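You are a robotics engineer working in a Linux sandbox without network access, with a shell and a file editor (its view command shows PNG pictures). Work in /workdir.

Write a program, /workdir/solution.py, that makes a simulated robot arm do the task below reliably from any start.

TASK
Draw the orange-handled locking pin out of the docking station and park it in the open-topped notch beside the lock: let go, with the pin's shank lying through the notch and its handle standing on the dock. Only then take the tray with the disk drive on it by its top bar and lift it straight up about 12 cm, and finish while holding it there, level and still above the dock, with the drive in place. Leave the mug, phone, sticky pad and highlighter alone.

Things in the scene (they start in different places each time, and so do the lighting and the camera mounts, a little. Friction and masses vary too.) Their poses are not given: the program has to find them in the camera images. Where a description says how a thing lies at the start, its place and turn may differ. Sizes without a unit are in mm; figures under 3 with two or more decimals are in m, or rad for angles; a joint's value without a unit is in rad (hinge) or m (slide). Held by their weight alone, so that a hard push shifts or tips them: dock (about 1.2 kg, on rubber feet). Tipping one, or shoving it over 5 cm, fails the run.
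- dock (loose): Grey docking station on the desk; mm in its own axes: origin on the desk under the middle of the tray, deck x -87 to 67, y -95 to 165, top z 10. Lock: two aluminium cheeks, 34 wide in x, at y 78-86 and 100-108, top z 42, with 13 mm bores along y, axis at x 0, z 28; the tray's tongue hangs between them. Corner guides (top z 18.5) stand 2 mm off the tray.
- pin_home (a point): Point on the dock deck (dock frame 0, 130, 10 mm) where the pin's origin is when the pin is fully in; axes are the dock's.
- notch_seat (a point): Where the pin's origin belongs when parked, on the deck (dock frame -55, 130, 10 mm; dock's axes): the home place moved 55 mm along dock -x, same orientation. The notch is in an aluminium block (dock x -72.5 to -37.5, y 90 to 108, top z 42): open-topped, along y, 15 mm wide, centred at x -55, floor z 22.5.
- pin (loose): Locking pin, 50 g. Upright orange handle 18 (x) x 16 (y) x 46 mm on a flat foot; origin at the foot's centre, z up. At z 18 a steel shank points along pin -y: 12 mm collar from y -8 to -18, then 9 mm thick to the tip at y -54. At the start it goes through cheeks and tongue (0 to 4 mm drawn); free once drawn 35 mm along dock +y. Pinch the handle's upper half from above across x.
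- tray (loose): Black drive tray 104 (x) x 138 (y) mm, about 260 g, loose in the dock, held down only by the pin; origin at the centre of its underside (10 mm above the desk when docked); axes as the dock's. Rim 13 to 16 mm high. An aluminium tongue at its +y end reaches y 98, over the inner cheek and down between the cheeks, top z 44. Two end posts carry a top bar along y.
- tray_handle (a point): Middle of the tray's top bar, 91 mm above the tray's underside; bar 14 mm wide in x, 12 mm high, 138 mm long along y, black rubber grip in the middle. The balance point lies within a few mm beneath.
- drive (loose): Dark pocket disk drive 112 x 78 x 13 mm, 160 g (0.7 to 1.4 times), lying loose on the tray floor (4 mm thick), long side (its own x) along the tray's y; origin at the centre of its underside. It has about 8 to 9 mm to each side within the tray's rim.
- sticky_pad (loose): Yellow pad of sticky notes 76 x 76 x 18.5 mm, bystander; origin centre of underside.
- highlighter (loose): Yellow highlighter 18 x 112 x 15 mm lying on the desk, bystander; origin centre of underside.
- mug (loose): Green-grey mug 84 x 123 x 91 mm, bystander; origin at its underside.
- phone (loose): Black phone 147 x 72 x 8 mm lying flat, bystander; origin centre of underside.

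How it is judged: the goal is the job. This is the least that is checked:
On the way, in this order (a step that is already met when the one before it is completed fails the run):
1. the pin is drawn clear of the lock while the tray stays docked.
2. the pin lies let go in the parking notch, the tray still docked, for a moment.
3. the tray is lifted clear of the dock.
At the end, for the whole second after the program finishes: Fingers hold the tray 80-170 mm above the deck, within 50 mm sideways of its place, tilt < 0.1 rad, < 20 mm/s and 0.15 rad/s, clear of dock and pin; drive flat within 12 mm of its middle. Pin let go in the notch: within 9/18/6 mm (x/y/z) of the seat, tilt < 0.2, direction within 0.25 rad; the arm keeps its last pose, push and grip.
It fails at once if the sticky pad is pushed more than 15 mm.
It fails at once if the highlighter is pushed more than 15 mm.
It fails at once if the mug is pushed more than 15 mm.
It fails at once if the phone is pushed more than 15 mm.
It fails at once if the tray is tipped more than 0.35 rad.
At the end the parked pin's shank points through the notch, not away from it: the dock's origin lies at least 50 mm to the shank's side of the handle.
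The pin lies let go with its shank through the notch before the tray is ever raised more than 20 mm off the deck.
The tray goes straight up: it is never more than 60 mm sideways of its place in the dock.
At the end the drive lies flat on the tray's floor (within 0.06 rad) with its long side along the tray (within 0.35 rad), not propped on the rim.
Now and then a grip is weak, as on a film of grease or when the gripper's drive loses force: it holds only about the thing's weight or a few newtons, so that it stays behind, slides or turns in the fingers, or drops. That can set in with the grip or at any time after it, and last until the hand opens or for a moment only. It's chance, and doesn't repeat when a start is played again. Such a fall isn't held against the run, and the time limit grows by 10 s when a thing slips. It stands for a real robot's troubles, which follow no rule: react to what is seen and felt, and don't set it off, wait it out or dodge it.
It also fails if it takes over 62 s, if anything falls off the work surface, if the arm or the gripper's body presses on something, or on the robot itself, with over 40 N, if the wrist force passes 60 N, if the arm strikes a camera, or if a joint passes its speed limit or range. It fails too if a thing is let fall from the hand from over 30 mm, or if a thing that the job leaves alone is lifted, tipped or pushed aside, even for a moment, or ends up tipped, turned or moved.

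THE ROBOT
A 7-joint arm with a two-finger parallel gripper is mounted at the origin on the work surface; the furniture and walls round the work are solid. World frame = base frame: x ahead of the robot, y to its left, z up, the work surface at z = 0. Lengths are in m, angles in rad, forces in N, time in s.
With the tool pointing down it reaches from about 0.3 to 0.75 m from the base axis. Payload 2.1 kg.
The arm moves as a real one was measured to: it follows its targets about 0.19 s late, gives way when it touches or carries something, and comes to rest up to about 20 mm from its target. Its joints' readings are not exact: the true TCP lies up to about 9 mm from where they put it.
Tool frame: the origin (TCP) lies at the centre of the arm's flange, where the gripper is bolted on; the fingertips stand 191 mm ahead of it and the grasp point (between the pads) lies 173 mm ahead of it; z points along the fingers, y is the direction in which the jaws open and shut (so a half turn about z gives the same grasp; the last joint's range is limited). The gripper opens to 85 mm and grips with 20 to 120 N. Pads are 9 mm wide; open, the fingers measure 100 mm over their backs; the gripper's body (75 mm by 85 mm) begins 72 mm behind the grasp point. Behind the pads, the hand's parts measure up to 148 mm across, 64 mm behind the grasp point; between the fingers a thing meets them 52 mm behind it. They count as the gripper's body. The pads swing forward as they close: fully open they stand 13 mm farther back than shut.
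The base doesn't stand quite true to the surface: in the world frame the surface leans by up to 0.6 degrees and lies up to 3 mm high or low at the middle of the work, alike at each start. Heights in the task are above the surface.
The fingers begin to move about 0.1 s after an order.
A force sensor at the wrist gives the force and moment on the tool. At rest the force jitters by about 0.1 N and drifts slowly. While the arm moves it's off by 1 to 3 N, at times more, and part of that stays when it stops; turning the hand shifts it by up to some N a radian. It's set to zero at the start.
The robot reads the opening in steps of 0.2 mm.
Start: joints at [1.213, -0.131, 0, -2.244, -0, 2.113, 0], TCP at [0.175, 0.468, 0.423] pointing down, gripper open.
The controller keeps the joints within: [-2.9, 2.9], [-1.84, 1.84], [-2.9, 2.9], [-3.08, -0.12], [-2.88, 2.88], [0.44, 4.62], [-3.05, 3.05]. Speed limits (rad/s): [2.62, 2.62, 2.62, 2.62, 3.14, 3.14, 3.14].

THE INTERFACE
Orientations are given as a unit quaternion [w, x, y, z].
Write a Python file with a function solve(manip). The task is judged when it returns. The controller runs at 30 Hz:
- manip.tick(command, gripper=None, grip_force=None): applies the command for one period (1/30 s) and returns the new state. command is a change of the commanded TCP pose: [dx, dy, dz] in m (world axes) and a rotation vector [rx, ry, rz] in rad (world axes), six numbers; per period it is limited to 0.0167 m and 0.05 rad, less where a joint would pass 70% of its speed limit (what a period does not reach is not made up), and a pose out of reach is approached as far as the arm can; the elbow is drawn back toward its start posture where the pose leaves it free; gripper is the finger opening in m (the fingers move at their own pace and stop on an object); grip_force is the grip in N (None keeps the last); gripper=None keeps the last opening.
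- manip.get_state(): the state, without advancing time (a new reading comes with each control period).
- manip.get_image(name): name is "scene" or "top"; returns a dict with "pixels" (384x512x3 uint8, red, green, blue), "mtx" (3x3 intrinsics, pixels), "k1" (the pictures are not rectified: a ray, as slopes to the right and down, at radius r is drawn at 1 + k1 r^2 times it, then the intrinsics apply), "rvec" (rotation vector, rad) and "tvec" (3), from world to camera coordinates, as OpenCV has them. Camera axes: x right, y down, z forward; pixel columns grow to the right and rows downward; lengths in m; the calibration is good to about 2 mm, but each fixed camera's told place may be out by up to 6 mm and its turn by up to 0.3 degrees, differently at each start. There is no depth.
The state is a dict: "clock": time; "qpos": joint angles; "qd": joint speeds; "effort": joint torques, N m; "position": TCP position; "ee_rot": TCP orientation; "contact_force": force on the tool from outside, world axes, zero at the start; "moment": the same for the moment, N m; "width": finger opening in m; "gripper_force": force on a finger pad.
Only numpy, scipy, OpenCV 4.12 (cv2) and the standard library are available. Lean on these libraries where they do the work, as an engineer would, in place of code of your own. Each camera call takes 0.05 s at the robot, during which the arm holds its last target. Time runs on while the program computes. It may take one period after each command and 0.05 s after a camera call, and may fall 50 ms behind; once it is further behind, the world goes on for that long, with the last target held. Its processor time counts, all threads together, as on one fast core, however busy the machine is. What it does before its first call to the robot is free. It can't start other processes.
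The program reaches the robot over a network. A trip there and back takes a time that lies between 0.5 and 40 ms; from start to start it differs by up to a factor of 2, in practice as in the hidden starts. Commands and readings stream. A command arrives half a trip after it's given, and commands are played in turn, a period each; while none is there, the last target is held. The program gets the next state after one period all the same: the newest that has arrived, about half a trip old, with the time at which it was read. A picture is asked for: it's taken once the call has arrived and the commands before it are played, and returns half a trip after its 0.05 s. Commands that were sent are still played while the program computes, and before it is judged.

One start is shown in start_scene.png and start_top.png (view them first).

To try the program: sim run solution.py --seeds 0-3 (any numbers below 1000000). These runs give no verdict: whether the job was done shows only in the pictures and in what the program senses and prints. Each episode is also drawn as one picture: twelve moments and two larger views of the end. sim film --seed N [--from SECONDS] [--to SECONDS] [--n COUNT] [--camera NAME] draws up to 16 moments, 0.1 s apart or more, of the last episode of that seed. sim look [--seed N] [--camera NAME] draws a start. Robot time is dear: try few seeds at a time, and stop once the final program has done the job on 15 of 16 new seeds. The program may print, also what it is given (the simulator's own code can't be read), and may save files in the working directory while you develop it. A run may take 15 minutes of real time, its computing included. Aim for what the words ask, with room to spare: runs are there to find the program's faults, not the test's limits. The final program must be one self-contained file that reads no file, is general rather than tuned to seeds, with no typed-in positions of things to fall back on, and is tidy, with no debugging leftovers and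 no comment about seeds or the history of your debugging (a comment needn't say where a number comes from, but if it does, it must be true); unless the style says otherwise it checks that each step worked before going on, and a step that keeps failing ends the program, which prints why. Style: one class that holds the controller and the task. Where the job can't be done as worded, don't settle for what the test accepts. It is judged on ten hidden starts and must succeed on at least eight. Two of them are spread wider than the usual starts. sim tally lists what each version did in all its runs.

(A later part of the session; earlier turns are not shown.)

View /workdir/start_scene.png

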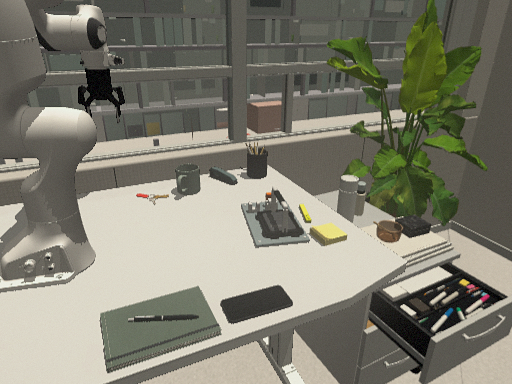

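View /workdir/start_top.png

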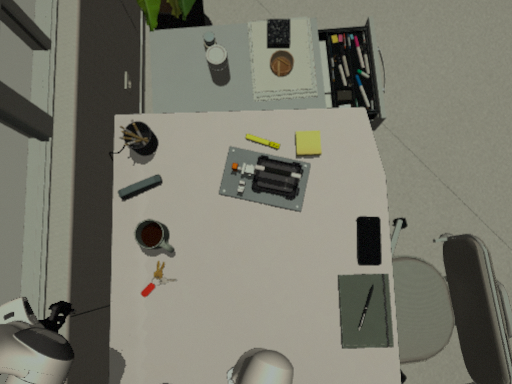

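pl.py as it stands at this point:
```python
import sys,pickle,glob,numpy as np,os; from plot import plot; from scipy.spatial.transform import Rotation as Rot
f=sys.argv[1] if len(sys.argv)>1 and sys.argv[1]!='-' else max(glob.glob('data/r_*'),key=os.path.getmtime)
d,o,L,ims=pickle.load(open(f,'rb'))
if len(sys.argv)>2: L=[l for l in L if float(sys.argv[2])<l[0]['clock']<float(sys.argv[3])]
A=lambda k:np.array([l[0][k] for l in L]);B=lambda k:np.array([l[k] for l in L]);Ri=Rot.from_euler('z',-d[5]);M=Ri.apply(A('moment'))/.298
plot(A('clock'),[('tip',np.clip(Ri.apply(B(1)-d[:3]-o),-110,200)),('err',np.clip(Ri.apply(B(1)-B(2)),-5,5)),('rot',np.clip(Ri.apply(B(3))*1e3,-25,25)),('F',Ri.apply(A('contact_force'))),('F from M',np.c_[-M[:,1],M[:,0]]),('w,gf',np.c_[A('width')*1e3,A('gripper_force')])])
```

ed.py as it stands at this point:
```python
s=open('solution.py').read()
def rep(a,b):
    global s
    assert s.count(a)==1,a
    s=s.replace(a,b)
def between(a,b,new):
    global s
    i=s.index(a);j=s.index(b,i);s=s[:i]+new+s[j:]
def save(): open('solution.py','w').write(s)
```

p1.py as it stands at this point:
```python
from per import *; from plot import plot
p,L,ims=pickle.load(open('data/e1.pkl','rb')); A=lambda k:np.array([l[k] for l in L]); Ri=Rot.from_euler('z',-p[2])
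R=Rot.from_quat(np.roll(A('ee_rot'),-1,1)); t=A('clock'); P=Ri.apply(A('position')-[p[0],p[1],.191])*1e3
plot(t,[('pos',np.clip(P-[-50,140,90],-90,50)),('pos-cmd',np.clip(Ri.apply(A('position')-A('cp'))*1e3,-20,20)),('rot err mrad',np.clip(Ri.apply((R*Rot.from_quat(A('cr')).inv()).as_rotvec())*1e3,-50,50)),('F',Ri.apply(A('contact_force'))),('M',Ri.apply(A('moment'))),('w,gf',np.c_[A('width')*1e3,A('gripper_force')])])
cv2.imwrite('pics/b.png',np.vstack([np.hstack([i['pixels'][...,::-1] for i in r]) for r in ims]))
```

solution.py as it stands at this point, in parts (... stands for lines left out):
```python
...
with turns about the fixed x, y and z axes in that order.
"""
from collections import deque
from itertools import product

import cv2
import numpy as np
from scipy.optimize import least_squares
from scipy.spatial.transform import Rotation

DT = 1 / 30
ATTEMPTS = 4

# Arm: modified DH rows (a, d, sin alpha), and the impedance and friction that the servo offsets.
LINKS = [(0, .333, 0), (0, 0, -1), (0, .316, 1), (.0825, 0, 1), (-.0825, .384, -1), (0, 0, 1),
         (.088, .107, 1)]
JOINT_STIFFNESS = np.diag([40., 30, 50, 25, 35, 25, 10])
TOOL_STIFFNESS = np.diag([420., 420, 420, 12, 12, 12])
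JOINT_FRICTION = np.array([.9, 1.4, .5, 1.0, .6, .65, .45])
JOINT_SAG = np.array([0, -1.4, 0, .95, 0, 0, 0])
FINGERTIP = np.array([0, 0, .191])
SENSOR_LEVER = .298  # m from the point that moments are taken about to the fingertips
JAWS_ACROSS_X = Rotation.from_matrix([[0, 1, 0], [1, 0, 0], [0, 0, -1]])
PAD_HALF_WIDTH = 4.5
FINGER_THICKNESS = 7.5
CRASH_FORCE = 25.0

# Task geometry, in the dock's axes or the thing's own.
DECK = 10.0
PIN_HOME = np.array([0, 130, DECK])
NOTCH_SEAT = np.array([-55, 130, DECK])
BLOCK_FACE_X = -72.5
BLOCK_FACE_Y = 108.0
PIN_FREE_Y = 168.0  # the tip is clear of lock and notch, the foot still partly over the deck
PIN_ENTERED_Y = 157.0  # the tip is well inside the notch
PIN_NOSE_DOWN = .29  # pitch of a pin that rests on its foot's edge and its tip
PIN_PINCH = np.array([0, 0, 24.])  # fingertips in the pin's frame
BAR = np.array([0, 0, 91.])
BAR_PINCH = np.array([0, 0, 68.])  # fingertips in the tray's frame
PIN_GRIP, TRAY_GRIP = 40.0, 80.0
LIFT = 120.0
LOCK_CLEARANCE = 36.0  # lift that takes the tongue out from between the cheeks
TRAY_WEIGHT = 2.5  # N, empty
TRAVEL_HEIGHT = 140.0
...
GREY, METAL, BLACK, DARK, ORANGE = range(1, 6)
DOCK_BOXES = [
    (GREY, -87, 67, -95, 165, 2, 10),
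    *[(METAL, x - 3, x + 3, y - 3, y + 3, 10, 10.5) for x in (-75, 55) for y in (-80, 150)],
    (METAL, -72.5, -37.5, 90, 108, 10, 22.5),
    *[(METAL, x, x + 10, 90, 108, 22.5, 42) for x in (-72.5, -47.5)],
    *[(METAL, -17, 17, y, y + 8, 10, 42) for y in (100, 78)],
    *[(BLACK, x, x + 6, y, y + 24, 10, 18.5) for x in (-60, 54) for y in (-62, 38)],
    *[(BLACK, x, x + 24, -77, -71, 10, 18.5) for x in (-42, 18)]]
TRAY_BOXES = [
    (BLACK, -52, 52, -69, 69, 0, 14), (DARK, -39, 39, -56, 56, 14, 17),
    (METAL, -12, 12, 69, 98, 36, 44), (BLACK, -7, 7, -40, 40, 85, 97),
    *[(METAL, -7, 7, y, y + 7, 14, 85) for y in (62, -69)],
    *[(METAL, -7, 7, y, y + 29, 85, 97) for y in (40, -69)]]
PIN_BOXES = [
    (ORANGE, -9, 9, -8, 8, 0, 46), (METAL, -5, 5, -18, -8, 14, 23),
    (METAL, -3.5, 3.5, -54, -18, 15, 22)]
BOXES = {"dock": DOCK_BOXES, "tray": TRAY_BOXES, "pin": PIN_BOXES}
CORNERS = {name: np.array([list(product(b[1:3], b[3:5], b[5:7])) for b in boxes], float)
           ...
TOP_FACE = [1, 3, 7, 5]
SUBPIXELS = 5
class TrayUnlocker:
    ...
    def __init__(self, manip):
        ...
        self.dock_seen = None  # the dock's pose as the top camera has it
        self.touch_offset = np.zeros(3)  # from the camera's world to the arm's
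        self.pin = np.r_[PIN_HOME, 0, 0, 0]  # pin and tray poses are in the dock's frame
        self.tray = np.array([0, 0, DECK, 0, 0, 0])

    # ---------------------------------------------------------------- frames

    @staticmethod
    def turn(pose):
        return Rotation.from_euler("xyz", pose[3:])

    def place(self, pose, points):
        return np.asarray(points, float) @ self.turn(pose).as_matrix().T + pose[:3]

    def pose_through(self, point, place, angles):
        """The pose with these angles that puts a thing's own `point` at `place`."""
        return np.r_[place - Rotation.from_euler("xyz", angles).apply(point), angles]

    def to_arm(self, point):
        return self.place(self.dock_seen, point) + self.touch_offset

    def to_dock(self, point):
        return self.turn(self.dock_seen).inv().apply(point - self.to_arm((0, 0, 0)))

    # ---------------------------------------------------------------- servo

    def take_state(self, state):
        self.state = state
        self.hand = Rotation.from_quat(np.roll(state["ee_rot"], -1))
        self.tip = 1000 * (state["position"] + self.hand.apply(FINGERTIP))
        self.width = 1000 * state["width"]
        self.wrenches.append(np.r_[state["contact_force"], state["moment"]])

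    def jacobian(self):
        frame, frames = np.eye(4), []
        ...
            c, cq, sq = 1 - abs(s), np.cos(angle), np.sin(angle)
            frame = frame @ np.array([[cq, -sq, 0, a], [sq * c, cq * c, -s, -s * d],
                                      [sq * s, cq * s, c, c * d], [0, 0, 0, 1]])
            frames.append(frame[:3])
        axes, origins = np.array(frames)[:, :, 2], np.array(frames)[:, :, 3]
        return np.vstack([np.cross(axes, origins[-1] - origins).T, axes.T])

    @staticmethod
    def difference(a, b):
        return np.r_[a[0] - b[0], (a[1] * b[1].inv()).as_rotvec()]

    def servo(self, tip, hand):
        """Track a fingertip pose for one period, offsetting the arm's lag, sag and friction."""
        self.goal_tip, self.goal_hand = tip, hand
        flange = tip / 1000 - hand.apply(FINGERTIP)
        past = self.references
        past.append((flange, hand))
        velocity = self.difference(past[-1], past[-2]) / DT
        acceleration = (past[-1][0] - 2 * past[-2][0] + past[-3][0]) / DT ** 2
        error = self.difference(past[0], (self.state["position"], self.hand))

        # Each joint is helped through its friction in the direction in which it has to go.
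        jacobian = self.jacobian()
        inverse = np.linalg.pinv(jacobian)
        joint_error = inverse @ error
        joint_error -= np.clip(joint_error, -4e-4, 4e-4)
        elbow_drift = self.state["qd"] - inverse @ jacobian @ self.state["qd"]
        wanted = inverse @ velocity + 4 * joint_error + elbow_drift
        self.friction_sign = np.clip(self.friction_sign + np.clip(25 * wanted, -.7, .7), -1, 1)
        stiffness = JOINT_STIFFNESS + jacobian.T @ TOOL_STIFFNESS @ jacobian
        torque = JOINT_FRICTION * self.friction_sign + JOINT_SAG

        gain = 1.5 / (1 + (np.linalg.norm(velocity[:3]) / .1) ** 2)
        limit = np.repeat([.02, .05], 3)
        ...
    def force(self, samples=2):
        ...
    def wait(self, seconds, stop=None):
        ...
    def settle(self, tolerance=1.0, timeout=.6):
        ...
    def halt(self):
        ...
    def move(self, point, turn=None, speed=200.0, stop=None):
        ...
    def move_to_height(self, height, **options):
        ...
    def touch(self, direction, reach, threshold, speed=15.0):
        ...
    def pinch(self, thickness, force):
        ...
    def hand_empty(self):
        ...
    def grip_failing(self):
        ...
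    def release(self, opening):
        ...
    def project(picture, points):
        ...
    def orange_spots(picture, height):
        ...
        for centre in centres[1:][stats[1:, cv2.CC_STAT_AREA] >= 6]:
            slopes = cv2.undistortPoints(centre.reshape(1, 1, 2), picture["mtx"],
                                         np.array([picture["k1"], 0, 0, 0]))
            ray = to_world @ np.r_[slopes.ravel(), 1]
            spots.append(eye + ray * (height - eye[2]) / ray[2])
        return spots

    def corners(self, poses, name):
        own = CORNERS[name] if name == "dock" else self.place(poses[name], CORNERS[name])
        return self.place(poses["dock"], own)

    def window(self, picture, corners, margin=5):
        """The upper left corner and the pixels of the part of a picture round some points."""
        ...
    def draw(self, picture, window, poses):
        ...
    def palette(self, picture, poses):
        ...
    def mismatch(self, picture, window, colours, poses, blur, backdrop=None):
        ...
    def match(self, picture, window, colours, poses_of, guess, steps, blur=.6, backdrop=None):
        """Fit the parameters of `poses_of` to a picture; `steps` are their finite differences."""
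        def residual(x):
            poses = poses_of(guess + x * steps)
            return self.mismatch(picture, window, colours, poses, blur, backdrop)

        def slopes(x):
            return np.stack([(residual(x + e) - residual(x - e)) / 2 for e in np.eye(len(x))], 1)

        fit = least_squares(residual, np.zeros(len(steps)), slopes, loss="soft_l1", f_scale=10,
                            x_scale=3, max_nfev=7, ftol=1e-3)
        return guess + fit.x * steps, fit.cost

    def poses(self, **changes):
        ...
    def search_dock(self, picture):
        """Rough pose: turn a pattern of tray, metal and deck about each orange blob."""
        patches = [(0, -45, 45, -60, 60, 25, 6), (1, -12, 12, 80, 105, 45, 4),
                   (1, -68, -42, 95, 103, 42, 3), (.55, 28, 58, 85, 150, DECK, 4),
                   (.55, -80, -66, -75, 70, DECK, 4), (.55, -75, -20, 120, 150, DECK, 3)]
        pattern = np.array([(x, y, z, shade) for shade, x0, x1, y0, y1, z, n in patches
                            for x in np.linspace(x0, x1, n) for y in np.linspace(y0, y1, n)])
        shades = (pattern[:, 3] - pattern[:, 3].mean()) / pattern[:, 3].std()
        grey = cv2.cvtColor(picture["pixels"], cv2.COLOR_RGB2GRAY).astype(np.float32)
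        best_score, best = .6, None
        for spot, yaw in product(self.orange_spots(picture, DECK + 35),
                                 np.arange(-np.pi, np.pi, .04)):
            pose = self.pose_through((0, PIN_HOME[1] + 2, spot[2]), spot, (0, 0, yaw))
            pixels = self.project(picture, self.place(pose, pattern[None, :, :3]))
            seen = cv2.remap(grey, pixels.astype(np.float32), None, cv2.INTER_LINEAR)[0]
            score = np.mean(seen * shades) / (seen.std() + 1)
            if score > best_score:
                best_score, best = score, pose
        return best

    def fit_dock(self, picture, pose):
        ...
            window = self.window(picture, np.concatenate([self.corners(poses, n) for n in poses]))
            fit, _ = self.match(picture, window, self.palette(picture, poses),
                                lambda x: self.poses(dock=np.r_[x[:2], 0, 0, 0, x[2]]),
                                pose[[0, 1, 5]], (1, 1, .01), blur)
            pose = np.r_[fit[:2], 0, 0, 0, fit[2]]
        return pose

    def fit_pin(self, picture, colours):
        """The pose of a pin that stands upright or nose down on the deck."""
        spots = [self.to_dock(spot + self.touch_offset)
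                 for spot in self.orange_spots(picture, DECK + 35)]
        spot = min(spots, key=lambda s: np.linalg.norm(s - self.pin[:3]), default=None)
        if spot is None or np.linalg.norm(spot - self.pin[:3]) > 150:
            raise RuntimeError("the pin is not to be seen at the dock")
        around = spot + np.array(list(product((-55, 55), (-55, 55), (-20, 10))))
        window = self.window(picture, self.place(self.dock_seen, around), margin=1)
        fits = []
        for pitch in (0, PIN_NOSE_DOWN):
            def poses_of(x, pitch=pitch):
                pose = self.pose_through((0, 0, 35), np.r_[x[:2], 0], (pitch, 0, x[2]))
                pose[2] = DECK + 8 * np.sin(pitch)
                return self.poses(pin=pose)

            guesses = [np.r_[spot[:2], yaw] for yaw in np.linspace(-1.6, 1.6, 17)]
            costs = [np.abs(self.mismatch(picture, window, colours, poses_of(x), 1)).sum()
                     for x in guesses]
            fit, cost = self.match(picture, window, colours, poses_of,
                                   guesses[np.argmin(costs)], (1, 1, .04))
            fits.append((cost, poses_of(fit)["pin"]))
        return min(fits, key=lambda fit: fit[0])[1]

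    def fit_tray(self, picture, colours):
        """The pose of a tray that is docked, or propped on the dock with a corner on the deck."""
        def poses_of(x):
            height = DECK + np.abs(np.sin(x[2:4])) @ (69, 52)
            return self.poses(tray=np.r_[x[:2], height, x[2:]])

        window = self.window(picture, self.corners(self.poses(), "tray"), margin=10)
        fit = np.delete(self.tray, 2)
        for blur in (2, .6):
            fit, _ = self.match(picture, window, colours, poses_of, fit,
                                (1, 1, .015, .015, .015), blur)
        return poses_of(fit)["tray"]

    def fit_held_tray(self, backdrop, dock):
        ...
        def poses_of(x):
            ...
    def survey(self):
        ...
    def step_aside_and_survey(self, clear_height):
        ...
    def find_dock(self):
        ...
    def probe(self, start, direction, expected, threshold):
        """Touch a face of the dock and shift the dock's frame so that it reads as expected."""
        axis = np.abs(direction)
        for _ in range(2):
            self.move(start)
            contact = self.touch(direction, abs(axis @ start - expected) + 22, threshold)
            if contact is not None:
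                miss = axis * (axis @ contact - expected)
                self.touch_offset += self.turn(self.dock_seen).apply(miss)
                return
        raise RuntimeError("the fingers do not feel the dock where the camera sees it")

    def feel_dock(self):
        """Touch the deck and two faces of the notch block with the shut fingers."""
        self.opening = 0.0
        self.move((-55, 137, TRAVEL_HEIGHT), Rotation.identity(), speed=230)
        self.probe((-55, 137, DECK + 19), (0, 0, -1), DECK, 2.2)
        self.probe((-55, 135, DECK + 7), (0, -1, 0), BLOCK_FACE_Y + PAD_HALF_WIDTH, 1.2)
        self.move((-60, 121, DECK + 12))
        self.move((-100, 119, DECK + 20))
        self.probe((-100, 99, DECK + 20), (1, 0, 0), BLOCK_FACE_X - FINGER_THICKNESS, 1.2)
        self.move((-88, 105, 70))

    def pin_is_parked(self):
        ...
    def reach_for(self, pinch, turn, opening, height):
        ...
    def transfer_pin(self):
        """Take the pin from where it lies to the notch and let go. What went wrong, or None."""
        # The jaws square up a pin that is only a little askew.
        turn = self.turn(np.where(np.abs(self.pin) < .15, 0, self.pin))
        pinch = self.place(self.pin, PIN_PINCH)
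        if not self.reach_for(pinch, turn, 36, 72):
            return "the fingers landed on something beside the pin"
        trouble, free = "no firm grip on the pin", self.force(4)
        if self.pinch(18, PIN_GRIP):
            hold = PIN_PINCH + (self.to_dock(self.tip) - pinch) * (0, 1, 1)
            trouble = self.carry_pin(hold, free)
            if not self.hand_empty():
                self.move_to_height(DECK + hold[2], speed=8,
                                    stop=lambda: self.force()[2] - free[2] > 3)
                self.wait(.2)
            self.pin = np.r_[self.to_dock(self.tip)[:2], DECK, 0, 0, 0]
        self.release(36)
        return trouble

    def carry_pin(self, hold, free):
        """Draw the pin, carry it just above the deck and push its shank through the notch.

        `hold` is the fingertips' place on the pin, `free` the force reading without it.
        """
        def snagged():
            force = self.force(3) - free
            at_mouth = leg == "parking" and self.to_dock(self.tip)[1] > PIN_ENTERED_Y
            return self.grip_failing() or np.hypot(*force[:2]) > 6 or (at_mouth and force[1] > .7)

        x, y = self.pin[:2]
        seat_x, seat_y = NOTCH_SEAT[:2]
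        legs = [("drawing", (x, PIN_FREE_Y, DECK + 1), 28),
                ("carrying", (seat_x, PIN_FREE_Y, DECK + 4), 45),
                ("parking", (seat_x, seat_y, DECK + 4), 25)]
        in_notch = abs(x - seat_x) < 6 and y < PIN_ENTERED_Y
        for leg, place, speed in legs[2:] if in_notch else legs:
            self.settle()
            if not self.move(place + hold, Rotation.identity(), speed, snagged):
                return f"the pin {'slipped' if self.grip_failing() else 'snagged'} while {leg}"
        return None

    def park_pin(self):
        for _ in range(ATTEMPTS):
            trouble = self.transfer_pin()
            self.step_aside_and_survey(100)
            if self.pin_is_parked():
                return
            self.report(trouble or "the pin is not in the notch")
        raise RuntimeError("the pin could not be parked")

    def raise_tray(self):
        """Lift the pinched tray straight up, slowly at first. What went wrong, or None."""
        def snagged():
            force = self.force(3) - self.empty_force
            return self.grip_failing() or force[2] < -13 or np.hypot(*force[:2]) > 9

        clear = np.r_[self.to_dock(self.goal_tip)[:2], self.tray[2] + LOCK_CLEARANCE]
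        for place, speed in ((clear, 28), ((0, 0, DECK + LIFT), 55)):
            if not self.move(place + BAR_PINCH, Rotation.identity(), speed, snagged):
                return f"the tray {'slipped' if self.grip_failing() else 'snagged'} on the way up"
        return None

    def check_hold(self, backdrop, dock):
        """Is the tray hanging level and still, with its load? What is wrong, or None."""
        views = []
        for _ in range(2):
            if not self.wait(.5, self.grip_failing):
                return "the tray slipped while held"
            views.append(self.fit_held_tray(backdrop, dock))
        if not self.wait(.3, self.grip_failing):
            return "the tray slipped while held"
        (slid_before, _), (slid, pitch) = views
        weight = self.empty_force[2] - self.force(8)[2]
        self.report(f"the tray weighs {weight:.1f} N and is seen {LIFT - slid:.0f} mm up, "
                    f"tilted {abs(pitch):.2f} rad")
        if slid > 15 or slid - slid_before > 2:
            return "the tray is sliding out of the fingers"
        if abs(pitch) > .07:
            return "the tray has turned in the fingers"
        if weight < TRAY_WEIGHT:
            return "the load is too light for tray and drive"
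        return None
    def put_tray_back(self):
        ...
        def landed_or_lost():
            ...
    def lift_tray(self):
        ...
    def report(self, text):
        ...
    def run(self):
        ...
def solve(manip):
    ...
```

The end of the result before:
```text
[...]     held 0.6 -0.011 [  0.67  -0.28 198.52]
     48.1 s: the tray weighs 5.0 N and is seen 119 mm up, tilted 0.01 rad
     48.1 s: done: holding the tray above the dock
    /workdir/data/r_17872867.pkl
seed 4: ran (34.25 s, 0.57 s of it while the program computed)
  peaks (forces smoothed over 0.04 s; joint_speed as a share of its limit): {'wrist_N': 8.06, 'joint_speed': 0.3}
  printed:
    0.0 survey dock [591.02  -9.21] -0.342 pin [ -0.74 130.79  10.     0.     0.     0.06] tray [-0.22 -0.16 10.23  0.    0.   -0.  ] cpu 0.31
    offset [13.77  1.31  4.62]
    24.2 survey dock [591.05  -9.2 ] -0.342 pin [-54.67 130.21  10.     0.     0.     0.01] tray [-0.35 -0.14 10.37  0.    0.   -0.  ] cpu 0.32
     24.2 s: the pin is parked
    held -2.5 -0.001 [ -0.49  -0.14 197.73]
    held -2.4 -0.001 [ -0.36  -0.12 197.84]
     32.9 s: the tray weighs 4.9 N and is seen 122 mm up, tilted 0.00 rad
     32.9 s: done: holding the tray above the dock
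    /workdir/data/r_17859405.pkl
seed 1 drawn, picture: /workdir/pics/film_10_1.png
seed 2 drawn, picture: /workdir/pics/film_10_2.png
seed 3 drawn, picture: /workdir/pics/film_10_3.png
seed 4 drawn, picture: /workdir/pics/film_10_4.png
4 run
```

```bash
cd /workdir; cat > pv.py <<'E'
import sys,pickle,glob,os,cv2,numpy as np,time; from solution import *
np.set_printoptions(precision=2,suppress=True,linewidth=160)
class M:
    def __init__(s,st): s.get_state=lambda:st
    def get_image(s,n): return s.im
T=[]
for f in sys.argv[1:] or sorted(glob.glob('data/r_*')):
    d,o,L,ims=pickle.load(open(f,'rb'));m=M(L[0][0]);u=TrayUnlocker(m);print(f)
    for k,(n,t,i) in enumerate([a for a in ims if a[0]=='top'][1:]):
        m.im=i; t0=time.time()
        u.survey() if k else u.find_dock()
        print('  %.1f'%t,u.pin,u.tray,'%.2f'%(time.time()-t0))
        c=u.project(i,u.place(u.dock_seen,[u.pin[:3]+[0,-15,20]]))[0].astype(int)-18
        w=(c,i['pixels'][c[1]:c[1]+36,c[0]:c[0]+36].astype(np.float32))
        r=u.mismatch(i,w,u.palette(i,u.poses()),u.poses(),.01).reshape(36,36,3)+w[1]
        a=cv2.resize(np.hstack([w[1],r]).astype(np.uint8)[...,::-1],None,fx=6,fy=6,interpolation=cv2.INTER_CUBIC);cv2.putText(a,f[-8:-4]+' %.1f'%t,(5,20),0,.6,(0,0,255));T.append(a)
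T=T[-24:]
while len(T)%4:T.append(T[0]*0)
cv2.imwrite('pics/b.png',np.vstack([np.hstack(T[k:k+4]) for k in range(0,len(T),4)]))
E
python3 pv.py >/dev/null; python3 pl.py data/r_17881854.pkl 10 47
```

View /workdir/pics/b.png

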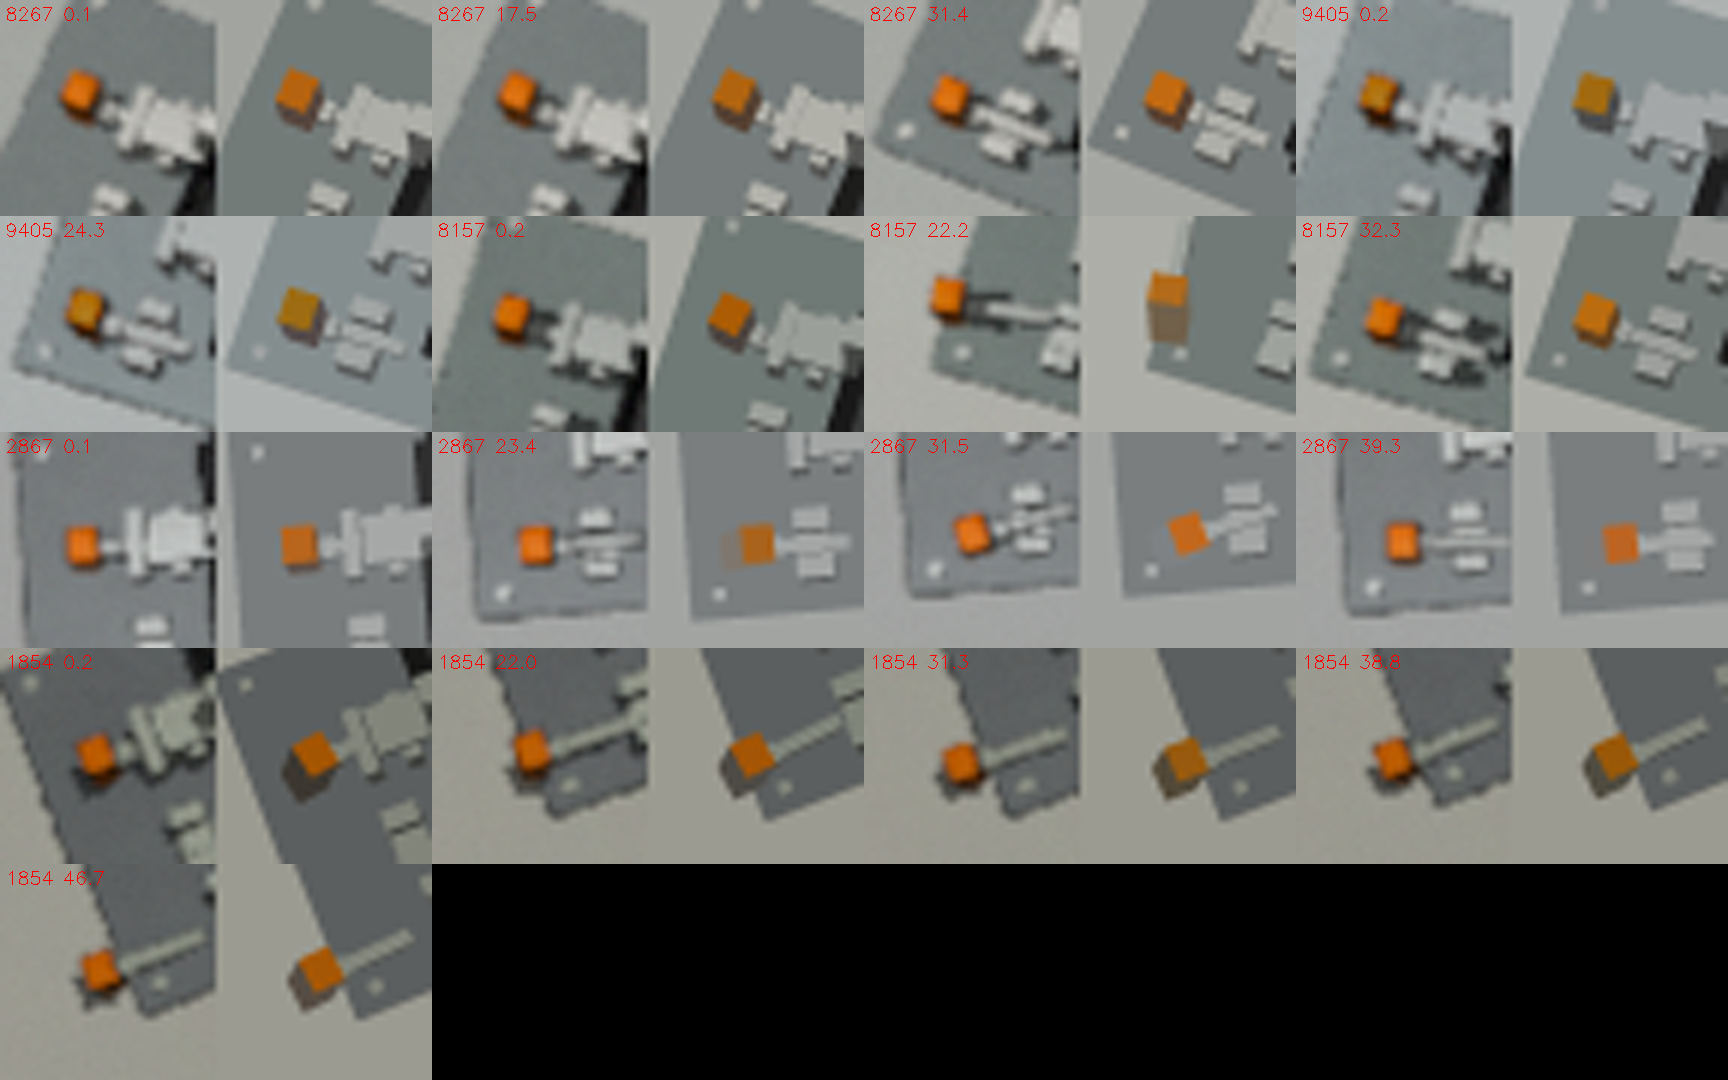

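```bash
cd /workdir; cat > mk.py <<'E'
import sys
h=open(sys.argv[1]).read() if len(sys.argv)>1 else ''
open('dev.py','w').write(open('solution.py').read()+open('dev_tail.py').read().replace('#HOOK',h))
E
cat > h1.txt <<'E'
    def run(s):
        s.find_dock(); s.pin=np.array([0,132,10,0,0,0.]); s.feel_dock()
        where=-25 if s.dock_seen[5]>0 else -54
        s.grip_failing=lambda: s.to_dock(s.tip)[0]<where
        s.hand_empty=lambda: True
        print(s.transfer_pin(), s.to_dock(s.tip)); s.step_aside_and_survey(100); s.manip.get_image('scene')
E
python3 mk.py h1.txt; sim run dev.py --seeds 1-2 | tee o.txt; python3 - <<'E'
import re,pickle,cv2,numpy as np
from solution import *
T=[]
for f in re.findall(r'/workdir/data/\S+',open('o.txt').read()):
    d,o,L,ims=pickle.load(open(f,'rb'));r=[]
    for n,t,i in ims[-2:]:
        c=TrayUnlocker.project(i,(d[:3]+Rotation.from_euler('z',d[5]).apply([-35,140,30]))[None])[0].astype(int)
        r.append(cv2.resize(i['pixels'][c[1]-22:c[1]+22,c[0]-28:c[0]+28,::-1],None,fx=10,fy=10,interpolation=cv2.INTER_CUBIC))
    T.append(np.hstack(r))
cv2.imwrite('pics/b.png',np.vstack(T))
E
```

View /workdir/pics/b.png

```text
seed 1: ran (21.54 s, 0.47 s of it while the program computed)
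  peaks (forces smoothed over 0.04 s; joint_speed as a share of its limit): {'wrist_N': 9.12, 'joint_speed': 0.47}
  printed:
    0.0 survey dock [567.29  37.47] 0.357 pin [ -3.27 139.37  12.29   0.29   0.     0.18] tray [-0.22  0.6  11.18  0.02 -0.    0.  ] cpu 0.29
    offset [ 9.26 -4.13  3.28]
    the pin slipped while carrying [-30.33 168.43  39.96]
    19.9 survey dock [567.29  37.48] 0.357 pin [-30.39 167.62  10.     0.     0.    -0.34] tray [-0.19  0.49 11.09  0.01 -0.    0.  ] cpu 0.24
    /workdir/data/r_18184971.pkl
seed 2: ran (21.77 s, 0.45 s of it while the program computed)
  peaks (forces smoothed over 0.04 s; joint_speed as a share of its limit): {'wrist_N': 8.57, 'joint_speed': 0.3}
  printed:
    0.0 survey dock [554.26 -74.16] -0.329 pin [ -0.32 131.95  10.     0.     0.    -0.16] tray [ 0.17 -0.01 10.4   0.   -0.01  0.  ] cpu 0.27
    offset [2.14 1.51 3.79]
    the pin slipped while carrying [-56.23 167.64  40.63]
    20.1 survey dock [554.26 -74.38] -0.325 pin [-54.91 167.46  10.     0.     0.    -0.04] tray [ 0.04  0.17 10.36  0.   -0.01 -0.  ] cpu 0.26
    /workdir/data/r_18185908.pkl
seed 1 drawn, picture: /workdir/pics/film_12_1.png
seed 2 drawn, picture: /workdir/pics/film_12_2.png
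2 run
```

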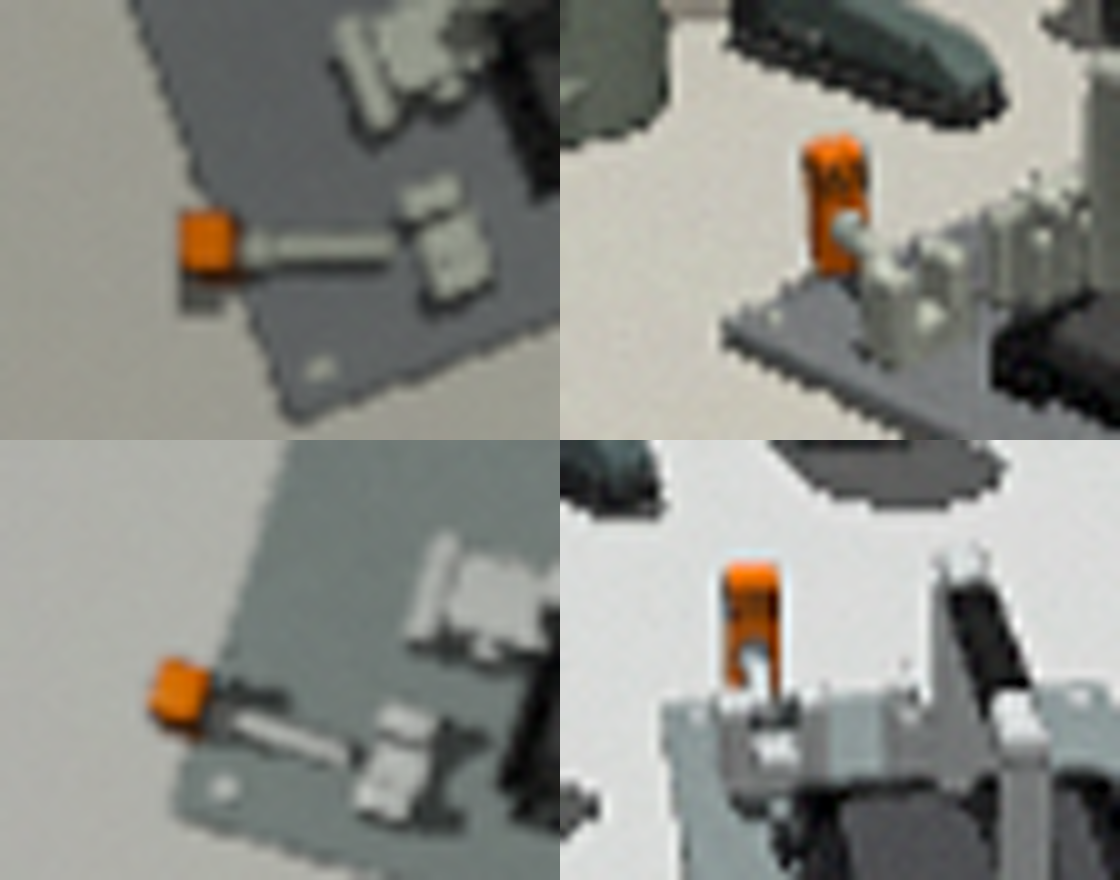

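```bash
cd /workdir; cat > e2.py <<'E'
from ed import *
rep("PIN_FREE_Y = 168.0  # the tip is clear of lock and notch, the foot still partly over the deck","PIN_FREE_Y = 166.0  # the tip is clear of lock and notch, yet the pin can still stand on the deck")
between("PIN_NOSE_DOWN =","PIN_PINCH","PIN_HEIGHT = 46.0\n")
rep("DECK = 10.0\n","DECK = 10.0\nDECK_END_Y = 165.0\n")
between("    @staticmethod\n    def orange_spots","    def corners",'''    @staticmethod
    def orange_spots(picture, height):
        """World places of the lit tops of the orange things, taken to lie at this height."""
        pixels = picture["pixels"]
        mask = cv2.inRange(cv2.cvtColor(pixels, cv2.COLOR_RGB2HSV), (4, 160, 60), (22, 255, 255))
        _, _, blobs, _ = cv2.connectedComponentsWithStats(mask)
        chroma = pixels[..., 0].astype(float) - pixels[..., 2]
        to_world = cv2.Rodrigues(picture["rvec"])[0].T
        eye = -1000 * to_world @ picture["tvec"]
        spots = []
        for left, top, width, tall, area in blobs[1:]:
            if area < 6 or min(left, top) < 1:
                continue
            patch = chroma[top - 1:top + tall + 1, left - 1:left + width + 1]
            row, column = center_of_mass(np.clip(patch / patch.max() - .4, 0, .4))
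            slopes = cv2.undistortPoints(np.array([[[left - 1 + column, top - 1 + row]]]),
                                         picture["mtx"], np.array([picture["k1"], 0, 0, 0]))
            ray = to_world @ np.r_[slopes.ravel(), 1]
            spots.append(eye + ray * (height - eye[2]) / ray[2])
        return spots

''')
rep("product(self.orange_spots(picture, DECK + 35),","product(self.orange_spots(picture, DECK + PIN_HEIGHT),")
between("    def fit_pin(","    def fit_tray",'''    def find_handle(self, picture, ground):
        """The dock place of the pin's origin, if the handle stands at this height."""
        places = [self.to_dock(spot + self.touch_offset) - (0, 0, PIN_HEIGHT)
                  for spot in self.orange_spots(picture, ground + PIN_HEIGHT)]
        place = min(places, key=lambda p: np.linalg.norm(p - self.pin[:3]), default=None)
        if place is None or np.linalg.norm(place - self.pin[:3]) > 120:
            raise RuntimeError("the pin is not to be seen at the dock")
        return place

    def fit_pin(self, picture, colours):
        """The pose of the pin, standing on the deck or on the desk beyond the deck's end."""
        place = self.find_handle(picture, DECK)
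        if place[1] > DECK_END_Y + 6:
            place = self.find_handle(picture, 0)

        # The shank is where the picture is brighter than the dock without it; shadows never are.
        around = place + np.array(list(product((-60, 60), (-60, 60), (20,))))
        low, seen = self.window(picture, self.place(self.dock_seen, around))
        window = (low, np.minimum(seen, colours[2 * METAL]))
        poses = {"dock": self.dock_seen, "tray": self.tray}
        excess = -self.mismatch(picture, window, colours, poses, .5).reshape(seen.shape)[..., 2]
        yaws = np.arange(-1.2, 1.2, .01)
        shank = np.array(list(product((-2, 0, 2), range(-50, -12, 3), (20,))), float)
        points = shank @ Rotation.from_euler("z", -yaws[:, None]).as_matrix() + place
        pixels = self.project(picture, self.place(self.dock_seen, points)) - low
        score = cv2.remap(excess.clip(0), pixels.astype(np.float32), None, cv2.INTER_LINEAR).sum(1)
        peak = (score - .7 * score.max()).clip(0) * (abs(yaws - yaws[score.argmax()]) < .2)
        yaw = np.average(yaws, weights=peak + 1e-9)

        # In the lock the shank is mostly hidden, but the bores leave it little play.
        if abs(place[0]) < 8 and place[1] < PIN_ENTERED_Y:
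            along_bore, play = -place[0] / 54, np.interp(place[1], (140, 150), (0, .04))
            yaw = np.clip(yaw, along_bore - play, along_bore + play)
        return np.r_[place, 0, 0, yaw]

''')
rep("from scipy.optimize","from scipy.ndimage import center_of_mass\nfrom scipy.optimize")
rep("max_nfev=7, ftol=1e-3","max_nfev=9, ftol=1e-4")
rep("""                                (1, 1, .015, .015, .015), blur)
""","""                                (1, 1, .015, .015, .015), blur)
        if np.hypot(*fit[2:4]) < .04:  # less than even a corner guide would prop it
            fit[2:4] = 0
""")
between("        # The jaws square up","        pinch = self.place(self.pin","")
rep("self.reach_for(pinch, turn, 36, 72)","self.reach_for(pinch, self.turn(self.pin), 36, 72)")
between("        def snagged():\n            force = self.force(3) - free","    def park_pin",'''        def snagged():
            return self.grip_failing() or np.hypot(*(self.force(3) - free)[:2]) > 6

        def blocked():
            at_mouth = self.to_dock(self.tip)[1] > PIN_ENTERED_Y
            return snagged() or (at_mouth and self.force(3)[1] - free[1] > .7)

        def bring(place, speed, stop=snagged):
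            return self.move(place + hold, Rotation.identity(), speed, stop)

        def trouble(doing):
            return f"the pin {'slipped' if self.grip_failing() else 'snagged'} while {doing}"

        (x, y, z), (seat_x, seat_y, _) = self.pin[:3], NOTCH_SEAT
        height = DECK + 4
        if abs(x - seat_x) < 8 and y < PIN_ENTERED_Y and abs(self.pin[5]) < .4:
            return None if bring((seat_x, seat_y, height), 25) else trouble("being pushed home")
        if not bring((x, y, height) if z < DECK / 2 else (x, PIN_FREE_Y, DECK + 1), 28):
            return trouble("being drawn")
        self.settle()
        for aside in (0, 4, -4):
            if not bring((seat_x + aside, PIN_FREE_Y, height), 45):
                return trouble("being carried")
            self.settle()
            if bring((seat_x + aside / 2, seat_y, height), 25, blocked):
                return None
            if snagged():
                break
        return trouble("entering the notch")

''')
rep("abs(axis @ start - expected) + 22","abs(axis @ start - expected) + 26")
import ed
ed.s=ed.s.replace("(-55, 137,","(-51, 137,").replace("(-55, 135,","(-51, 135,").replace("self.move((-60, 121","self.move((-56, 121")
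save()
E
python3 e2.py; python3 pv.py
```

View /workdir/pics/b.png

```text
data/r_16748267.pkl
  0.1 [ -0.69 133.4   10.     0.     0.     0.01] [ 0.3  -0.58 10.    0.    0.   -0.  ] 0.26
  17.5 [ -1.51 133.14  10.     0.     0.     0.03] [ 0.3  -0.78 10.    0.    0.   -0.  ] 0.27
  31.4 [-55.31 129.19  10.     0.     0.     0.06] [ 0.31 -0.83 10.    0.    0.   -0.  ] 0.22
data/r_17859405.pkl
  0.2 [ -0.87 130.35  10.     0.     0.     0.02] [-0.02 -0.06 10.    0.    0.   -0.  ] 0.35
  24.3 [-54.98 129.45  10.     0.     0.     0.05] [-0.28 -0.37 10.    0.    0.   -0.  ] 0.22
data/r_17868157.pkl
  0.2 [ -0.5  132.94  10.     0.     0.     0.01] [ 0.19 -0.04 10.    0.    0.    0.  ] 0.33
  22.2 [-55.41 161.72  10.     0.     0.     0.21] [ 0.31 -0.06 10.    0.    0.   -0.  ] 0.23
  32.3 [-54.48 130.95  10.     0.     0.     0.03] [ 0.31  0.06 10.    0.    0.   -0.  ] 0.19
data/r_17872867.pkl
  0.1 [ -0.7  130.06  10.     0.     0.     0.01] [-0.09 -0.39 10.    0.    0.   -0.  ] 0.24
  23.4 [-54.94 129.07  10.     0.     0.     0.03] [-0.09 -0.48 10.    0.    0.   -0.  ] 0.21
  31.5 [-61.05 127.46  10.     0.     0.     0.24] [-0.06 -0.47 10.    0.    0.   -0.  ] 0.19
  39.3 [-56.31 130.68  10.     0.     0.    -0.03] [ 0.03 -0.53 10.    0.    0.    0.  ] 0.15
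data/r_17881854.pkl
  0.2 [ -0.52 128.56  10.     0.     0.     0.01] [-0.14  0.61 10.    0.    0.    0.  ] 0.28
  22.0 [-57.49 157.33  10.     0.     0.     0.02] [-0.26  0.56 10.    0.    0.    0.  ] 0.16
  31.3 [-56.83 172.18   0.     0.     0.     0.02] [-0.27  0.61 10.    0.    0.    0.  ] 0.15
  38.8 [-59.96 172.23  -0.     0.     0.     0.06] [-0.19  0.86 10.    0.    0.   -0.  ] 0.22
  46.7 [-61.26 172.17   0.     0.     0.     0.06] [-0.33  0.92 10.    0.    0.    0.  ] 0.22
data/r_18184971.pkl
  0.2 [ -0.47 128.49  10.     0.     0.     0.01] [-0.11  0.63 10.    0.    0.    0.  ] 0.27
  20.0 [-32.69 164.23  10.     0.     0.    -0.3 ] [-0.18  0.73 10.    0.    0.    0.  ] 0.25
data/r_18185908.pkl
  0.2 [ -0.5  132.94  10.     0.     0.     0.01] [ 0.19 -0.04 10.    0.    0.    0.  ] 0.29
  20.2 [-56.41 167.8   10.     0.     0.     0.01] [ 0.21 -0.03 10.    0.    0.    0.  ] 0.17
```

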